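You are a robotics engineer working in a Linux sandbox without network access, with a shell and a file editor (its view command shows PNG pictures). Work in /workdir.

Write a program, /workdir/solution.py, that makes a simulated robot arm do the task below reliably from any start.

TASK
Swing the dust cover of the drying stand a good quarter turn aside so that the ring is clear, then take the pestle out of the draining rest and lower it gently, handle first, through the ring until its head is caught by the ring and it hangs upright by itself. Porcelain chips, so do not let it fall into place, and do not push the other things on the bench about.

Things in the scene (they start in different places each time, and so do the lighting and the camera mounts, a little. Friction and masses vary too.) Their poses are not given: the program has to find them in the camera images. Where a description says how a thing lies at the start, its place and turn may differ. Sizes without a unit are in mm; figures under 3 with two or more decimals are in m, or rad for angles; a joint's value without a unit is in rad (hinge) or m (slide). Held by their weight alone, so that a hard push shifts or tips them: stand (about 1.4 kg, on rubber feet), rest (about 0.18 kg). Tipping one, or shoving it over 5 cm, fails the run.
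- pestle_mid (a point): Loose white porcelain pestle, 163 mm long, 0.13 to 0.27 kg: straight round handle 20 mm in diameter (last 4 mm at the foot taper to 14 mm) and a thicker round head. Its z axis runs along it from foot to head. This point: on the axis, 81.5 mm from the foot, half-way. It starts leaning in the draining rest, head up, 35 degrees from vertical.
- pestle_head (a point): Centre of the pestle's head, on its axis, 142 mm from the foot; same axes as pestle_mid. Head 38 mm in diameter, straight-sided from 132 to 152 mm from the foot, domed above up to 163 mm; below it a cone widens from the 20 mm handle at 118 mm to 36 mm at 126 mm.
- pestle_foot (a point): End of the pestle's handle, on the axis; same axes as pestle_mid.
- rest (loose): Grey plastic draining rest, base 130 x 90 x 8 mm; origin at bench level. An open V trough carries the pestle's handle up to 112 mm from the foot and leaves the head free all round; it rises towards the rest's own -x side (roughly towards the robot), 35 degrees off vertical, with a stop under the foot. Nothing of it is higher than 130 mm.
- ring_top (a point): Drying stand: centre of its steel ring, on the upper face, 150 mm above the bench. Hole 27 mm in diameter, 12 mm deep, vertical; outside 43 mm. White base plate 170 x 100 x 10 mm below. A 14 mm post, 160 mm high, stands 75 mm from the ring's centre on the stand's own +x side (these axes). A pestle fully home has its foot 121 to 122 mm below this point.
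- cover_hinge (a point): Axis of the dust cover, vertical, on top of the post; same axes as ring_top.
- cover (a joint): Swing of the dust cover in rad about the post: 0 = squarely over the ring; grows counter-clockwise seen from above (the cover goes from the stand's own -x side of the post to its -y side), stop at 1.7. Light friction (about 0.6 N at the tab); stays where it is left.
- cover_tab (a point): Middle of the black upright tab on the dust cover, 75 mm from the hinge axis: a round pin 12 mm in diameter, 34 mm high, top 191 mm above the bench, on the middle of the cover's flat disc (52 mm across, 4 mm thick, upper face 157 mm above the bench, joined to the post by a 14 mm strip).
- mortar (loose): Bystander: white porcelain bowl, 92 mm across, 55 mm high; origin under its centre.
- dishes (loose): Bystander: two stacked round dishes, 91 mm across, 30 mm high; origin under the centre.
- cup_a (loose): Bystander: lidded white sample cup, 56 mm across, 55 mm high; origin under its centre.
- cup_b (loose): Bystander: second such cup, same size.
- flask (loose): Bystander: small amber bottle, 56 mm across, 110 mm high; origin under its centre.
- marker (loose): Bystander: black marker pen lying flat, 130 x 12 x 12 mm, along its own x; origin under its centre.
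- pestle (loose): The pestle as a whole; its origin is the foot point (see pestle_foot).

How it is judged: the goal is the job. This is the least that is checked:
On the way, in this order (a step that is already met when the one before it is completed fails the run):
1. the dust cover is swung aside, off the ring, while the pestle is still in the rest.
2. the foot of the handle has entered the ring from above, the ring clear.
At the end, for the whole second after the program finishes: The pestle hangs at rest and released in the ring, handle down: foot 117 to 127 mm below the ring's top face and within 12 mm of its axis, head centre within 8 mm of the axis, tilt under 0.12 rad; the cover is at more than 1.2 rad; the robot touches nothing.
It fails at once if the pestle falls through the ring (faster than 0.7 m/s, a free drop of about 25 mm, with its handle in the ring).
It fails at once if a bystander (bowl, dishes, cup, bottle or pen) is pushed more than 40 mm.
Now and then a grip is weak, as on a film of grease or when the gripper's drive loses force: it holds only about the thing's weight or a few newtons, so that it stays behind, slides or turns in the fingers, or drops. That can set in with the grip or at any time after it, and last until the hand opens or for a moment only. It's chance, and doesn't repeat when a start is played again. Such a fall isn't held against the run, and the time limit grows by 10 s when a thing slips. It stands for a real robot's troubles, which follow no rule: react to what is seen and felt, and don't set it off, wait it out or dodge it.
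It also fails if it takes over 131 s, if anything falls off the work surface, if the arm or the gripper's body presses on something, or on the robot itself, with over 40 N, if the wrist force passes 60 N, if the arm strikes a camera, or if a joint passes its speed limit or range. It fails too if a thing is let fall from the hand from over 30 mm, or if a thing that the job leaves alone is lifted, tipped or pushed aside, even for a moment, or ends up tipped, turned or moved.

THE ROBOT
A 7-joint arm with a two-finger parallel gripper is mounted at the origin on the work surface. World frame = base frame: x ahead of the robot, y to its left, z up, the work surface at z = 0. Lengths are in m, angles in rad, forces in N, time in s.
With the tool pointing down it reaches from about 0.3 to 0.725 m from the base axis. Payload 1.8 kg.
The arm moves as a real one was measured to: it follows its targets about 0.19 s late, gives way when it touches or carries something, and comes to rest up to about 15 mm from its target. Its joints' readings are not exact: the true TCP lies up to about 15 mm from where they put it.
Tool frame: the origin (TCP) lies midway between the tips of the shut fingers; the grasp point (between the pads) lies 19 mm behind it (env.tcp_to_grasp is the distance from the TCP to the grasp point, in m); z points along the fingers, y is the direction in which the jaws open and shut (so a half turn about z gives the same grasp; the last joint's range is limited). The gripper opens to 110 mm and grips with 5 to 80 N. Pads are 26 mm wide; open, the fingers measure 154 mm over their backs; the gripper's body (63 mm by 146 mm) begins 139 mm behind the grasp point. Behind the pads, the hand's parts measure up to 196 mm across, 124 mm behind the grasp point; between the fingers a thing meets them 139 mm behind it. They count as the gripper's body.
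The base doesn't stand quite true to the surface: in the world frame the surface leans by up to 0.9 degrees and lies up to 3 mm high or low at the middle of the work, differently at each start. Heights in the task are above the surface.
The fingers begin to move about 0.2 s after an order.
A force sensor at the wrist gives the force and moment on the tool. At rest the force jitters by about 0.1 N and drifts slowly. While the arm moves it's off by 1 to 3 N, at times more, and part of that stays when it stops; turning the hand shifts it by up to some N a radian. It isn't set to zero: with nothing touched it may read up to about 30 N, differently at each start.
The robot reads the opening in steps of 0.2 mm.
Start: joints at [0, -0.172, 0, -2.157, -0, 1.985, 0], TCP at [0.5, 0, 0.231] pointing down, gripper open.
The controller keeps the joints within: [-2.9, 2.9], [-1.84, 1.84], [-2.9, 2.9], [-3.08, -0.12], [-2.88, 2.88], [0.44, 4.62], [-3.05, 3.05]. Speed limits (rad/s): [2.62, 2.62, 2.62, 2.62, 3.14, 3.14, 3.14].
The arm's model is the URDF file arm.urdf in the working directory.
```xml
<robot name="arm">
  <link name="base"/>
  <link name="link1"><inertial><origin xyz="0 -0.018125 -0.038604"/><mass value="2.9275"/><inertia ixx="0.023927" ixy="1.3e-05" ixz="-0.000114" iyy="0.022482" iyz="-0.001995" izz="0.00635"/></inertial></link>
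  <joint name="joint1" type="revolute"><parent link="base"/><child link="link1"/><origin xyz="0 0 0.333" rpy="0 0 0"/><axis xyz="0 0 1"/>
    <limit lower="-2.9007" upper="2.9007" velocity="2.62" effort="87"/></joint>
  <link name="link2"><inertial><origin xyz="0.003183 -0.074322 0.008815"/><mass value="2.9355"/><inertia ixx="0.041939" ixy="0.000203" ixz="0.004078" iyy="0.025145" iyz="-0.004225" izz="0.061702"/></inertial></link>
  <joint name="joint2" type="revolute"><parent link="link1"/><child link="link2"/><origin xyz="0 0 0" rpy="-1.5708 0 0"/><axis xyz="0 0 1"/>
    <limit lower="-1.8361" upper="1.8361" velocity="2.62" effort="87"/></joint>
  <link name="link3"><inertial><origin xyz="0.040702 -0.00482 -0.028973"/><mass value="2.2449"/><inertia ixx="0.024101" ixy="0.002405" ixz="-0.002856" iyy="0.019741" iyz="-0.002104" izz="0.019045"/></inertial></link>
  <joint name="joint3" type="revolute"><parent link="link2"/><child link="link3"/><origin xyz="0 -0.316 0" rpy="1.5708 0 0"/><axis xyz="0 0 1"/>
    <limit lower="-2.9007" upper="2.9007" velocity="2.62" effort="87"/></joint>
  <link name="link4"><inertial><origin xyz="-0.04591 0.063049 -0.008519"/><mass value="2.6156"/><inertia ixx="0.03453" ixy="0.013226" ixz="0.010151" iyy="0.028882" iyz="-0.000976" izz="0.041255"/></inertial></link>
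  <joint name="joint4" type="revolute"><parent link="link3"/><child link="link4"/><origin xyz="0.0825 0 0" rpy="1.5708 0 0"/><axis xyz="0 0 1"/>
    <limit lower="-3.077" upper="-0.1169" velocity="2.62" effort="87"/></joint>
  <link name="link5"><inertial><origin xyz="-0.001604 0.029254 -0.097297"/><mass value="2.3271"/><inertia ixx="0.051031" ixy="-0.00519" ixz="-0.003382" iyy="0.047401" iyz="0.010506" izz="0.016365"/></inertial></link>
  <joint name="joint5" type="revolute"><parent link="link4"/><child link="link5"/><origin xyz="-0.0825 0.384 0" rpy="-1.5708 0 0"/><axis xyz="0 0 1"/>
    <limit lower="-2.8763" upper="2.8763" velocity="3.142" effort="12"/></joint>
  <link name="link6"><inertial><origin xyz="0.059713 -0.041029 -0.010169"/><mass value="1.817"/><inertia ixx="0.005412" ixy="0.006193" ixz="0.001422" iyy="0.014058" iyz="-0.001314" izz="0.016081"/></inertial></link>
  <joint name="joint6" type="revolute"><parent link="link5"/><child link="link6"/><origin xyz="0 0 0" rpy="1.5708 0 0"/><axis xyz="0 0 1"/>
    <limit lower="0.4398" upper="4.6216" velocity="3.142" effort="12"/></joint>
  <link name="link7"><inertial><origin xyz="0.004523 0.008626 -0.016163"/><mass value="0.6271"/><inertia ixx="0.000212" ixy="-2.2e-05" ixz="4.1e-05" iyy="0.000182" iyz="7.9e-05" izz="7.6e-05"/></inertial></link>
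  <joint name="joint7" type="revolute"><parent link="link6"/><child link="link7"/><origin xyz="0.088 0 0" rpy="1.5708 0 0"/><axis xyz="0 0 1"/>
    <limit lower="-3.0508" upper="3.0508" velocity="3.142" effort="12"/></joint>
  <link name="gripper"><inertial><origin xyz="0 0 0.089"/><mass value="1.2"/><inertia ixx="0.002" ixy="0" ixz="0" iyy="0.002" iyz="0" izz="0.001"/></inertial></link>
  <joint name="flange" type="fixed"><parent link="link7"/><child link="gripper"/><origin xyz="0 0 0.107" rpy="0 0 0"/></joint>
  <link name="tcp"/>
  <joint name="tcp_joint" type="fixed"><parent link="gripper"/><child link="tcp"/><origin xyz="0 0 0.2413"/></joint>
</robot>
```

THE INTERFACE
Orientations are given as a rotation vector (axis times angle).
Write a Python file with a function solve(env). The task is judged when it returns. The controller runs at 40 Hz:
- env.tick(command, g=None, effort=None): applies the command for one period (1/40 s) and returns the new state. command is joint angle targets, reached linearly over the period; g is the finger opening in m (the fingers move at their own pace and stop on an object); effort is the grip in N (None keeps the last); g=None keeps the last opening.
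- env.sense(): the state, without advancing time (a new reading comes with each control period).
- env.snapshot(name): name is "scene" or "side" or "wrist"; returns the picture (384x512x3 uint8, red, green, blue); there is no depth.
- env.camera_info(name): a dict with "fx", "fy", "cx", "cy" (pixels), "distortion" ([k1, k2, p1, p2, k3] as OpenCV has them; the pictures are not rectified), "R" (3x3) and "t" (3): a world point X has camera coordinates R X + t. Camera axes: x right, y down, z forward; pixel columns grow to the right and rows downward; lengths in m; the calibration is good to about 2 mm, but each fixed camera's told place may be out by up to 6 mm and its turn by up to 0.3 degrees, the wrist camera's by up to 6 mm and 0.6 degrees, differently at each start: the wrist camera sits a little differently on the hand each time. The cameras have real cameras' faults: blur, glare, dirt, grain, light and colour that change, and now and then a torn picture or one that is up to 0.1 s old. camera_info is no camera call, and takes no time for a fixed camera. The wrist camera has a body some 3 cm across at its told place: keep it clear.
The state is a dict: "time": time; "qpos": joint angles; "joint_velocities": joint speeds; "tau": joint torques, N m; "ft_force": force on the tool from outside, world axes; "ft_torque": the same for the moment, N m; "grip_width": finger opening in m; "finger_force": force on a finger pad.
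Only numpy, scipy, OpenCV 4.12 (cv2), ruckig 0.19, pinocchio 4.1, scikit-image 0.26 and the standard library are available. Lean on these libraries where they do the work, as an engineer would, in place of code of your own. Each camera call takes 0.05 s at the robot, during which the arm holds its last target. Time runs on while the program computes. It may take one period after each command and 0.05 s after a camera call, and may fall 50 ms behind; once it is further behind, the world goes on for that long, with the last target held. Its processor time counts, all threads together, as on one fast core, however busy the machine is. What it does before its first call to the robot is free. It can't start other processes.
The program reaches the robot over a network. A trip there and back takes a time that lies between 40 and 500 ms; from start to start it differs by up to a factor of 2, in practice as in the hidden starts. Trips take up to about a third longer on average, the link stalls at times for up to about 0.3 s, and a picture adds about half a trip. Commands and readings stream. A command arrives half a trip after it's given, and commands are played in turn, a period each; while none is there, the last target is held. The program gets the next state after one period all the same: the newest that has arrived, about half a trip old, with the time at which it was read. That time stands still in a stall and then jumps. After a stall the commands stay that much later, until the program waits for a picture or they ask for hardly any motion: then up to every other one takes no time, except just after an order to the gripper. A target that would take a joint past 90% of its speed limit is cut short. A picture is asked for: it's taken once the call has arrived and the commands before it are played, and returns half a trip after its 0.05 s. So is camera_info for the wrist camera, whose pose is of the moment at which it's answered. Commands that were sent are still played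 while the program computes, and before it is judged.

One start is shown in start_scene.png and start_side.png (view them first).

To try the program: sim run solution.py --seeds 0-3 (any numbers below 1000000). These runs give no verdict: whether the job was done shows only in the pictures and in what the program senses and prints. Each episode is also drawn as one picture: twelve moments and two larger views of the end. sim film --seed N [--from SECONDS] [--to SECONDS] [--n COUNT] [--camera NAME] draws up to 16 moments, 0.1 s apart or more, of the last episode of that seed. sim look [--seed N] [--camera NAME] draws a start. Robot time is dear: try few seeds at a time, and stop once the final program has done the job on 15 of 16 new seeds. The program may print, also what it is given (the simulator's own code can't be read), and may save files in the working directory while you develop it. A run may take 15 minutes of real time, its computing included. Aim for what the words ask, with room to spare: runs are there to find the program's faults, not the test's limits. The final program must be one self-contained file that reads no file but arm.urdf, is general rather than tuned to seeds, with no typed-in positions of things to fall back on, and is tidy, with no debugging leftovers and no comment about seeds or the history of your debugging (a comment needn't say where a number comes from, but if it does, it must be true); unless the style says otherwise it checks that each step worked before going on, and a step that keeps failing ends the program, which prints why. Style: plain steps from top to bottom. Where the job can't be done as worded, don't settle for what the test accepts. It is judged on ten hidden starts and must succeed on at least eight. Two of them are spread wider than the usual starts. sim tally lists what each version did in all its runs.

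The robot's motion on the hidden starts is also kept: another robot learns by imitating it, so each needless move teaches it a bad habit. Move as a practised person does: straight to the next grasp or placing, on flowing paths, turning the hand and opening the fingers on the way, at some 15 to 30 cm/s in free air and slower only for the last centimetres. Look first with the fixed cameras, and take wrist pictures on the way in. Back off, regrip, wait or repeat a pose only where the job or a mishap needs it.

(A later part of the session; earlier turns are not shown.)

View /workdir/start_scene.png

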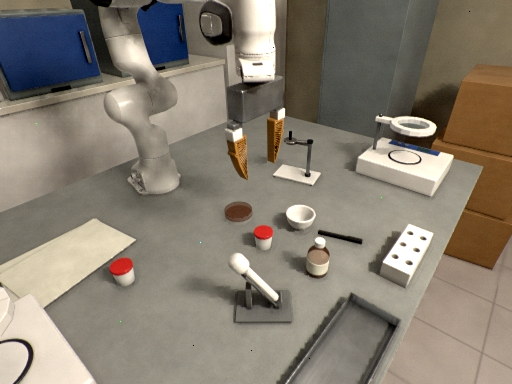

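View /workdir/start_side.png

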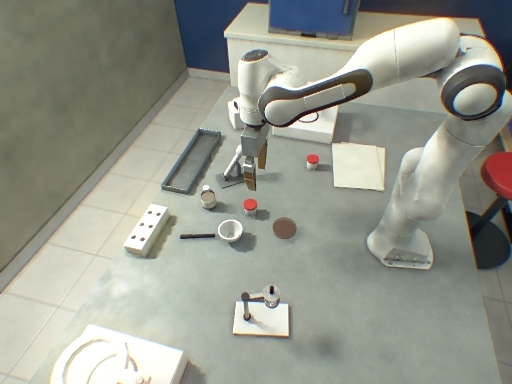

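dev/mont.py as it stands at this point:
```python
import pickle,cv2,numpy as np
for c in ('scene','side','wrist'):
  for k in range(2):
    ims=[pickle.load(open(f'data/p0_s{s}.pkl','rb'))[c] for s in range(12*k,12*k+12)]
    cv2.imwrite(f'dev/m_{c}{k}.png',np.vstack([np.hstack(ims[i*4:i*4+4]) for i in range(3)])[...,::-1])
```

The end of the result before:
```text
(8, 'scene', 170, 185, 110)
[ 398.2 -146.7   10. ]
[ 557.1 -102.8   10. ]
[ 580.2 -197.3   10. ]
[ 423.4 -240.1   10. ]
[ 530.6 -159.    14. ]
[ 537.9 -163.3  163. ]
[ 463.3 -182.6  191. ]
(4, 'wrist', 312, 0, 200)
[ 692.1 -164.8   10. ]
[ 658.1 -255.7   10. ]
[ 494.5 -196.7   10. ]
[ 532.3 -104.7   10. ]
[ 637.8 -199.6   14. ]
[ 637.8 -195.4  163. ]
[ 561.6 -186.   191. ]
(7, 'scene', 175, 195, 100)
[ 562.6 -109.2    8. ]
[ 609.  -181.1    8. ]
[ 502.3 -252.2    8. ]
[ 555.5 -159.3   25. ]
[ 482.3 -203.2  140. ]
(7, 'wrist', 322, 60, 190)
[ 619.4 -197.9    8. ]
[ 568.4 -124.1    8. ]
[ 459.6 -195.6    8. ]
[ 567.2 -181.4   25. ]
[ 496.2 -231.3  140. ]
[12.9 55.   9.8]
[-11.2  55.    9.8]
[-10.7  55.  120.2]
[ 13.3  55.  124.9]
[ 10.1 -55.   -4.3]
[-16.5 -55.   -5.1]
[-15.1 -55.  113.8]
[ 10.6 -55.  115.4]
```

```bash
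cd /workdir; cat > dev/vis.py <<'E'
import cv2
import numpy as np
from scipy.spatial.transform import Rotation

cv2.setNumThreads(1)
RNG = np.random.default_rng(0)

# ---------------------------------------------------------------- shapes
# A model maps a pose [x, y, z, yaw, pitch, roll, ...] to convex parts, the hindmost first.
# A part is (vertices, shade): the shade says how its outline looks against what is behind it.
LIGHT, DARK, EITHER, UNSEEN = 1, -1, 0, 9

RING_HEIGHT, POST_X = 0.150, 0.075
HEAD_AT, HEAD_RADIUS, HANG_DEPTH = 0.142, 0.019, 0.1215
REST_LEAN, REST_HEAD = np.radians(35), np.array([-0.0475, 0, 0.1375])


def turn(yaw, pitch=0.0, roll=0.0):
    return Rotation.from_euler("ZYX", [yaw, pitch, roll]).as_matrix()


def frame(position, rotation):
    T = np.eye(4)
    T[:3, :3], T[:3, 3] = rotation, position
    return T


def pose_frame(pose):
    return frame(pose[:3], turn(*pose[3:6]))


def carry(T, points):
    return np.asarray(points) @ T[:3, :3].T + T[:3, 3]


def box(xs, ys, zs):
    return np.array([(x, y, z) for x in xs for y in ys for z in zs]) / 1000


def lathe(x, *profile):
    """Upright solid of revolution through (x, 0) from (height, radius) pairs, all in mm."""
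    a = np.linspace(0, 2 * np.pi, 28, endpoint=False)
    return np.vstack([np.c_[x + r * np.cos(a), r * np.sin(a), h + 0 * a] for h, r in profile]) / 1000


STAND = [(box((-55, 115), (-50, 50), (-140,)), LIGHT),
         (lathe(75, (-140, 11), (-134, 11)), DARK),
         (lathe(75, (-134, 7), (0, 7)), EITHER),
         (lathe(0, (-12, 21.5), (0, 21.5)), EITHER),
         (lathe(0, (0, 13.5)), EITHER)]
COVER = [(box((-52, 0), (-7, 7), (3, 7)), EITHER),
         (lathe(-75, (3, 26), (7, 26)), EITHER),
         (lathe(0, (3, 11), (13, 11)), DARK),
         (lathe(-75, (7, 6), (41, 6)), DARK)]
PESTLE = [(lathe(0, (-142, 7), (-138, 10), (-24, 10)), LIGHT),
          (lathe(0, (-24, 10), (-16, 18), (-10, 19), (10, 19), (15, 17), (19, 11), (21, 3)), LIGHT)]
REST_BASE = box((-65, 65), (-45, 45), (8,))


def placed(T, parts):
    return [(carry(T, vertices), shade) for vertices, shade in parts]


def stand_model(pose):
    """Origin at the ring's top; pose[6] is the cover's swing."""
    T = pose_frame(pose)
    return placed(T, STAND) + placed(T @ frame([POST_X, 0, 0], turn(pose[6])), COVER)


def pestle_model(pose):
    """Origin at the head's centre."""
    return placed(pose_frame(pose), PESTLE)


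def rest_model(pose):
    """The pestle with the rest's base under it."""
    T = pose_frame(pose) @ frame([0, 0, 0], turn(0, REST_LEAN))
    return [(carry(T, REST_BASE - REST_HEAD), EITHER)] + pestle_model(pose)


# ---------------------------------------------------------------- vision
BINS = 16


class View:
    """A rectified picture's edges, with the camera's pose in the frame the models are given in."""

    def __init__(self, picture, info, camera, slack=0.0, orange=False):
        self.K = np.array([[info["fx"], 0, info["cx"]], [0, info["fy"], info["cy"]], [0, 0, 1]])
        self.camera, self.slack, self.blockers = camera, slack, []
        self.height, self.width = picture.shape[:2]
        maps = cv2.initUndistortRectifyMap(self.K, np.asarray(info["distortion"]), None, self.K,
                                           (self.width, self.height), cv2.CV_32FC1)
        self.rgb = cv2.remap(picture.astype(np.float32), *maps, cv2.INTER_LINEAR, borderMode=cv2.BORDER_REPLICATE)
        if orange:
            smooth = cv2.GaussianBlur(self.rgb, (0, 0), 0.8) + 8
            value = np.log(smooth[..., 0] / smooth[..., 2])
        else:
            grey = self.rgb.mean(2)
            value = grey / (cv2.blur(grey, (61, 61)) + 10)
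        value = cv2.GaussianBlur(value, (0, 0), 0.8)
        self.gx, self.gy = (cv2.Sobel(value, cv2.CV_32F, *d, scale=1 / 8) for d in ((1, 0), (0, 1)))
        size, angle = cv2.cartToPolar(self.gx, self.gy)
        self.knee = 0.012 + 2.5 * np.median(size[::3, ::3])
        strength = size ** 2 / (size ** 2 + self.knee ** 2)
        # One map per edge direction, widened so that a rough pose scores too: signed, then unsigned.
        signed = []
        for b in range(BINS):
            along = np.maximum(np.cos(angle - np.float32(2 * np.pi * b / BINS)), 0)
            along *= along
            along *= along
            signed.append(cv2.blur(cv2.dilate((255 * strength * along * along).astype(np.uint8), np.ones((3, 3))), (3, 3)))
        signed = np.array(signed)
        self.maps = np.vstack([signed, np.maximum(signed, np.roll(signed, BINS // 2, 0))])
        self.maps[:, [0, -1], :] = self.maps[:, :, [0, -1]] = 0

    def homogeneous(self, points):
        return (points - self.camera[:3, 3]) @ (self.K @ self.camera[:3, :3].T).T

    def project(self, points):
        h = self.homogeneous(points)
        return h[..., :2] / np.maximum(h[..., 2:], 0.01)

    def outline(self, parts, spacing):
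        """Visible samples of the parts' outlines: (weights on all the vertices, inward normals, shades)."""
        parts = parts + self.blockers
        first = np.cumsum([0] + [len(v) for v, _ in parts])
        pixels = self.project(np.vstack([v for v, _ in parts]))
        rows = np.zeros((0, 8))
        for (vertices, shade), start in zip(parts, first):
            own = pixels[start:start + len(vertices)].astype(np.float32)
            a = start + cv2.convexHull(own, returnPoints=False)[:, 0]
            b = np.roll(a, -1)
            side = pixels[b] - pixels[a]
            length = np.hypot(*side.T) + 1e-9
            normal = side[:, ::-1] * [-1, 1] / length[:, None]
            inside = rows[:, 6:8] @ normal.T - (pixels[a] * normal).sum(1)
            rows = rows[inside.min(1) < -1]
            if shade != UNSEEN:
                ends = np.cumsum(length)
                s = np.arange(spacing / 2, ends[-1], spacing)
                k = np.searchsorted(ends, s)
                f = 1 - (ends[k] - s) / length[k]
                rows = np.vstack([rows, np.c_[a[k], b[k], f, normal[k], 0 * f + shade, pixels[a[k]] + f[:, None] * side[k]]])
        rows = rows[(rows[:, 6:8] > 4).all(1) & (rows[:, 6:8] < [self.width - 5, self.height - 5]).all(1)]
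        a, b, f = rows[:, 0].astype(int), rows[:, 1].astype(int), rows[:, 2:3]
        return (lambda v: v[..., a, :] * (1 - f) + v[..., b, :] * f), rows[:, 3:5], rows[:, 5]

    def rough_score(self, u, v, normals, shades):
        """Summed edge evidence for each row of pixel positions."""
        bins = np.rint(np.arctan2(normals[:, 1], normals[:, 0]) * BINS / (2 * np.pi) + (shades == DARK) * BINS / 2)
        bins = (bins % BINS + (shades == EITHER) * BINS).astype(np.int32)
        u = np.clip((u + 0.5).astype(np.int32), 0, self.width - 1)
        v = np.clip((v + 0.5).astype(np.int32), 0, self.height - 1)
        return self.maps.take((bins * self.height + v) * self.width + u).sum(-1) / 255

    def edges_near(self, pixels, normals, shades, reach=5):
        """Edges across each sample, as offsets along its normal and strengths (0 where there is none)."""
        steps = np.arange(-reach, reach + 0.1, 0.5)
        at = (pixels[:, None] + steps[:, None] * normals[:, None]).astype(np.float32)
        gx, gy = (cv2.remap(g, at[..., 0], at[..., 1], cv2.INTER_CUBIC) for g in (self.gx, self.gy))
        g = gx * normals[:, :1] + gy * normals[:, 1:]
        g = np.where(shades[:, None] == EITHER, abs(g), g * shades[:, None])
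        left, mid, right = g[:, :-2], g[:, 1:-1], g[:, 2:]
        peak = (mid > left) & (mid >= right) & (mid > 0)
        offset = steps[1:-1] + 0.25 * (right - left) / np.where(peak, 2 * mid - left - right, np.inf)
        aligned = (mid ** 2 / ((gx ** 2 + gy ** 2)[:, 1:-1] + 1e-12)) ** 2
        return offset, peak * aligned * mid ** 2 / (mid ** 2 + self.knee ** 2)


def vertices_of(parts):
    return np.vstack([vertices for vertices, _ in parts])


def fit(model, guess, sigma, views, search=True):
    """The pose near `guess` (uncertain by `sigma`) whose outline best lies on the views' edges.
    Returns it and, per view, the length of outline that is borne out and the length in sight, in pixels."""
    guess, sigma = np.array(guess, float), np.array(sigma, float)
    n = len(guess)
    z = np.zeros(n + 2 * len(views))

    def linearise(spacing):
        pose = guess + sigma * z[:n]
        parts = model(pose)
        vertices = np.array([vertices_of(parts)] + [vertices_of(model(pose + 0.01 * d)) for d in np.diag(sigma)])
        for i, view in enumerate(views):
            sample, normals, shades = view.outline(parts, spacing)
            if len(shades):
                pixels = view.project(sample(vertices))
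                J = np.zeros((len(z),) + normals.shape)
                J[:n] = (pixels[1:] - pixels[0]) / 0.01
                J[n + 2 * i, :, 0] = J[n + 2 * i + 1, :, 1] = view.slack
                yield i, pixels[0] + view.slack * z[n + 2 * i:n + 2 * i + 2], J, normals, shades

    if search:
        seen = list(linearise(6))
        tries = RNG.normal(size=(2500, len(z)))
        for spread in (0.3, 0.2, 0.12, 0.06):
            score = -0.5 * (tries ** 2).sum(1)
            for i, pixels, J, normals, shades in seen:
                u, v = (pixels[:, k].astype(np.float32) + tries.astype(np.float32) @ J[..., k].astype(np.float32) for k in (0, 1))
                score += views[i].rough_score(u, v, normals, shades)
            best = tries[np.argsort(-score)[:25]]
            tries = np.vstack([best, np.repeat(best, 24, 0) + spread * RNG.normal(size=(600, len(z)))])
        z = best[0]

    found, sighted = np.zeros(len(views)), np.zeros(len(views))
    for widths in ((2.0, 1.6, 1.3, 1.0), (1.0, 0.8, 0.7, 0.7, 0.7)):
        seen = [(i, (J * normals).sum(2).T, *views[i].edges_near(pixels, normals, shades))
                for i, pixels, J, normals, shades in linearise(2)]
        step = np.zeros(len(z))
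        for width in widths:
            H, g = np.eye(len(z)), -z
            for i, J, offset, strength in seen:
                match = strength * np.exp(-0.5 * ((offset - (J @ step)[:, None]) / width) ** 2)
                weight = match / (match.sum(1, keepdims=True) + 0.25) / (2 * width) ** 2
                H, g = H + J.T * weight.sum(1) @ J, g + J.T @ (weight * offset).sum(1)
                found[i], sighted[i] = 2 * match.max(1).sum(), 2 * len(J)
            step = np.linalg.solve(H, g)
        z = z + step
    return guess + sigma * z[:n], found, sighted


def find(model, poses, sigma, views, keep=6):
    """Slide the model, in each of `poses`, over the whole bench; fit the best places and return the best fit."""
    cell = np.mgrid[0:0.2:0.008, 0:0.2:0.008, 0:1].reshape(3, -1).T - [0.096, 0.096, 0]
    scores, places = [], []
    for x in (0.3, 0.5, 0.7):
        for y in (-0.4, -0.2, 0.0, 0.2, 0.4):
            for pose in poses:
                pose = np.r_[x, y, pose[2:]]
                parts, score = model(pose), 0
                for view in views:
                    sample, normals, shades = view.outline(parts, 7)
                    h = view.homogeneous(sample(vertices_of(parts))).T.astype(np.float32)
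                    shift = view.homogeneous(cell + view.camera[:3, 3]).T.astype(np.float32)
                    u, v, w = h[:, None, :] + shift[:, :, None]
                    score = score + view.rough_score(u / w, v / w, normals, shades) / (len(shades) + 10)
                k = np.argmax(score)
                scores.append(score[k])
                places.append(np.r_[pose[:3] + cell[k], pose[3:]])
    chosen = []
    for k in np.argsort(scores)[::-1]:
        if len(chosen) < keep and all(np.linalg.norm((places[k] - c)[:4] / [0.02, 0.02, 1, 0.3]) > 1 for c in chosen):
            chosen.append(places[k])
    fits = [fit(model, place, sigma, views) for place in chosen]
    fits = sorted(((pose, (found / (sighted + 70)).sum(), found/(sighted+1)) for pose, found, sighted in fits), key=lambda f: -f[1])
    return fits


def camera_frame(info):
    return np.linalg.inv(frame(info["t"], info["R"]))
E
cat > dev/util.py <<'E'
import cv2, numpy as np
def draw(view, parts, k=4, size=None, pad=15, gain=True):
    sample,n,sh=view.outline(parts,2.5)
    px=view.project(sample(np.vstack([v for v,_ in parts])))
    rgb=view.rgb
    if len(px)==0: return np.zeros((size or 300,size or 300,3),np.uint8)
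    c=(px.min(0)+px.max(0))/2; w=(px.max(0)-px.min(0)).max()+2*pad
    size=size or int(w*k); k=size/w
    M=np.array([[k,0,size/2-k*c[0]],[0,k,size/2-k*c[1]]])
    im=cv2.warpAffine(rgb,M,(size,size),flags=cv2.INTER_CUBIC)
    im=np.clip(im*(240/max(np.percentile(im,99.5),1)),0,255).astype(np.uint8)[...,::-1].copy()
    for p in px@M[:,:2].T+M[:,2]: cv2.circle(im,(int(p[0]*16),int(p[1]*16)),12,(0,255,0),-1,cv2.LINE_AA,4)
    return im
def sheet(ims,cols,name):
    ims=list(ims)
    while len(ims)%cols: ims.append(ims[0]*0)
    cv2.imwrite(name,np.vstack([np.hstack(ims[i:i+cols]) for i in range(0,len(ims),cols)]))
E
cat > dev/t1.py <<'E'
import os; os.environ['OPENBLAS_NUM_THREADS']='1'
import pickle,time
from vis import *; from util import *
np.set_printoptions(precision=3,suppress=True,linewidth=200)
A=[];B=[];res={}
for s in range(24):
    D=pickle.load(open(f'data/p0_s{s}.pkl','rb')); t=time.time()
    vs=[View(D[c],D[c+'_i'],camera_frame(D[c+'_i']),1.2) for c in ('scene','side')]; t1=time.time()
    Y=np.arange(-1.2,1.21,.15)
    f=find(stand_model,[[0,0,.15,y,0,0,.05] for y in Y],[.008,.008,.003,.08,.008,.008,.15],vs); t2=time.time()
    g=find(rest_model,[[0,0,REST_HEAD[2],y,-REST_LEAN,0] for y in Y],[.008,.008,.003,.08,.008,.008],vs); t3=time.time()
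    for h in f,g:
        o=[x[1] for x in h if np.linalg.norm(x[0][:2]-h[0][0][:2])>.03]
        print(s,h[0][0],round(h[0][1],2),h[0][2],np.round(o[:1],2),np.round([t1-t,t2-t1,t3-t2],2))
    res[s]=(f[0][0],g[0][0])
    A+=[draw(v,stand_model(f[0][0]),size=250) for v in vs];B+=[draw(v,rest_model(g[0][0]),size=250) for v in vs]
sheet(A,8,'dev/a.png');sheet(B,8,'dev/b.png'); pickle.dump(res,open('data/res0.pkl','wb'))
E
python dev/t1.py
```

```text
0 [ 0.485 -0.167  0.151 -0.446  0.003  0.003  0.02 ] 1.01 [0.719 0.502] [0.28] [0.07 0.92 0.48]
0 [ 0.528  0.186  0.139  0.244 -0.608  0.001] 0.43 [0.236 0.345] [0.4] [0.07 0.92 0.48]
1 [0.424 0.305 0.149 0.415 0.008 0.003 0.268] 1.14 [0.701 0.682] [0.44] [0.06 0.89 0.46]
1 [ 0.465 -0.107  0.137 -0.248 -0.613  0.002] 0.63 [0.495 0.338] [0.42] [0.06 0.89 0.46]
2 [ 0.407 -0.351  0.146 -0.377  0.002  0.013  0.213] 1.15 [0.731 0.653] [0.63] [0.05 1.02 0.58]
2 [ 0.528  0.243  0.139 -0.445 -0.613  0.   ] 0.64 [0.42  0.462] [0.42] [0.05 1.02 0.58]
3 [ 0.53   0.208  0.149  0.069 -0.01   0.002  0.199] 1.2 [0.735 0.724] [0.44] [0.05 1.08 0.51]
3 [ 0.508 -0.362  0.137 -0.02  -0.613 -0.   ] 0.53 [0.44  0.246] [0.43] [0.05 1.08 0.51]
4 [ 0.554 -0.153  0.151 -0.374  0.005 -0.008  0.232] 0.99 [0.723 0.468] [0.46] [0.04 0.91 0.47]
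4 [ 0.446  0.166  0.138 -0.602 -0.607 -0.003] 0.53 [0.392 0.331] [0.45] [0.04 0.91 0.47]
5 [ 0.407  0.291  0.152 -0.192  0.002  0.005  0.315] 1.15 [0.692 0.706] [0.67] [0.04 0.9  0.54]
5 [ 0.514 -0.233  0.137 -0.839 -0.609 -0.   ] 0.56 [0.426 0.328] [0.4] [0.04 0.9  0.54]
6 [ 0.389 -0.205  0.152 -0.12   0.001 -0.002  0.288] 1.1 [0.679 0.646] [] [0.05 1.29 0.51]
6 [ 0.46   0.317  0.139 -0.04  -0.612  0.001] 0.48 [0.262 0.385] [0.43] [0.05 1.29 0.51]
7 [ 0.511  0.338  0.152 -0.25  -0.001  0.006  0.155] 1.18 [0.744 0.693] [0.39] [0.05 0.91 0.55]
7 [ 0.495 -0.207  0.139  0.586 -0.614  0.   ] 0.5 [0.35  0.302] [0.44] [0.05 0.91 0.55]
8 [ 0.456 -0.179  0.149  0.261  0.004 -0.004  0.045] 1.11 [0.735 0.611] [0.36] [0.04 1.01 0.59]
8 [ 0.463  0.213  0.137 -0.274 -0.611 -0.001] 0.5 [0.298 0.378] [0.35] [0.04 1.01 0.59]
9 [ 0.448  0.315  0.149  0.257  0.007 -0.001  0.249] 1.13 [0.686 0.689] [0.63] [0.04 1.12 0.59]
9 [ 0.449 -0.351  0.139  0.385 -0.608 -0.001] 0.7 [0.478 0.432] [0.39] [0.04 1.12 0.59]
10 [ 0.54  -0.279  0.148 -0.32   0.001 -0.001  0.23 ] 0.82 [0.664 0.308] [0.27] [0.05 1.29 0.63]
10 [ 0.424  0.222  0.138  0.037 -0.609  0.002] 0.45 [0.22  0.391] [0.38] [0.05 1.29 0.63]
11 [ 0.553 -0.189  0.149 -0.423 -0.002 -0.004  0.081] 0.76 [0.731 0.162] [0.31] [0.06 1.24 0.6 ]
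11 [ 0.422  0.35   0.135 -0.589 -0.61  -0.001] 0.68 [0.434 0.494] [0.32] [0.06 1.24 0.6 ]
12 [ 0.554  0.3    0.148 -0.283 -0.004  0.     0.078] 1.17 [0.704 0.729] [] [0.04 0.86 0.48]
12 [ 0.469 -0.131  0.138 -0.173 -0.608 -0.001] 0.58 [0.498 0.258] [0.44] [0.04 0.86 0.48]
13 [ 0.511  0.299  0.15  -0.211  0.006  0.001  0.146] 1.16 [0.707 0.713] [0.4] [0.04 1.03 0.53]
13 [ 0.41  -0.161  0.138 -0.203 -0.609 -0.004] 0.59 [0.423 0.361] [0.46] [0.04 1.03 0.53]
14 [ 0.554  0.188  0.15   0.32  -0.003  0.     0.233] 1.19 [0.705 0.735] [0.52] [0.04 1.03 0.62]
14 [ 0.521  0.178  0.138  0.324 -0.61   0.001] 0.4 [0.242 0.29 ] [0.39] [0.04 1.03 0.62]
15 [ 0.483 -0.311  0.145 -0.417  0.002  0.01   0.287] 1.05 [0.676 0.575] [] [0.05 1.   0.53]
15 [ 0.454  0.296  0.137  0.297 -0.613 -0.   ] 0.58 [0.364 0.414] [0.33] [0.05 1.   0.53]
16 [ 0.402  0.28   0.151 -0.137  0.002 -0.002  0.211] 1.21 [0.737 0.744] [0.48] [0.04 0.91 0.53]
16 [ 0.365  0.287  0.137 -0.139 -0.609 -0.   ] 0.45 [0.268 0.343] [0.41] [0.04 0.91 0.53]
17 [ 0.424 -0.322  0.148 -0.122 -0.     0.009  0.311] 1.16 [0.695 0.691] [0.62] [0.04 1.02 0.56]
17 [ 0.4    0.247  0.139  0.174 -0.606 -0.001] 0.43 [0.24  0.336] [0.42] [0.04 1.02 0.56]
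18 [ 0.484  0.181  0.149 -0.374 -0.001  0.004  0.283] 1.18 [0.73  0.707] [0.44] [0.07 1.58 0.78]
18 [ 0.431 -0.168  0.137  0.294 -0.611 -0.001] 0.61 [0.438 0.368] [0.39] [0.07 1.58 0.78]
19 [ 0.483  0.178  0.152 -0.398 -0.002  0.003  0.195] 1.21 [0.727 0.762] [0.48] [0.06 1.   0.62]
19 [ 0.504 -0.198  0.139  0.04  -0.615  0.001] 0.51 [0.419 0.246] [0.35] [0.06 1.   0.62]
20 [ 0.399  0.164  0.149  0.022 -0.002 -0.004  0.022] 1.2 [0.717 0.743] [] [0.05 1.04 0.66]
20 [ 0.499 -0.359  0.14   0.651 -0.611 -0.004] 0.46 [0.314 0.29 ] [0.31] [0.05 1.04 0.66]
21 [ 0.58  -0.2    0.15  -0.377  0.002 -0.006  0.069] 0.96 [0.699 0.464] [0.43] [0.05 0.94 0.48]
21 [ 0.554  0.253  0.137 -0.301 -0.605 -0.001] 0.44 [0.313 0.288] [0.34] [0.05 0.94 0.48]
22 [0.429 0.336 0.149 0.147 0.004 0.    0.107] 1.2 [0.729 0.73 ] [0.37] [0.04 0.87 0.49]
22 [ 0.564 -0.255  0.14   0.373 -0.613 -0.   ] 0.51 [0.432 0.228] [0.44] [0.04 0.87 0.49]
23 [ 0.586 -0.243  0.152 -0.351 -0.007 -0.003  0.14 ] 0.82 [0.681 0.289] [0.39] [0.04 0.86 0.45]
23 [ 0.475  0.348  0.138  0.087 -0.611 -0.003] 0.53 [0.348 0.374] [0.34] [0.04 0.86 0.45]
```

View /workdir/dev/a.png

View /workdir/dev/b.png

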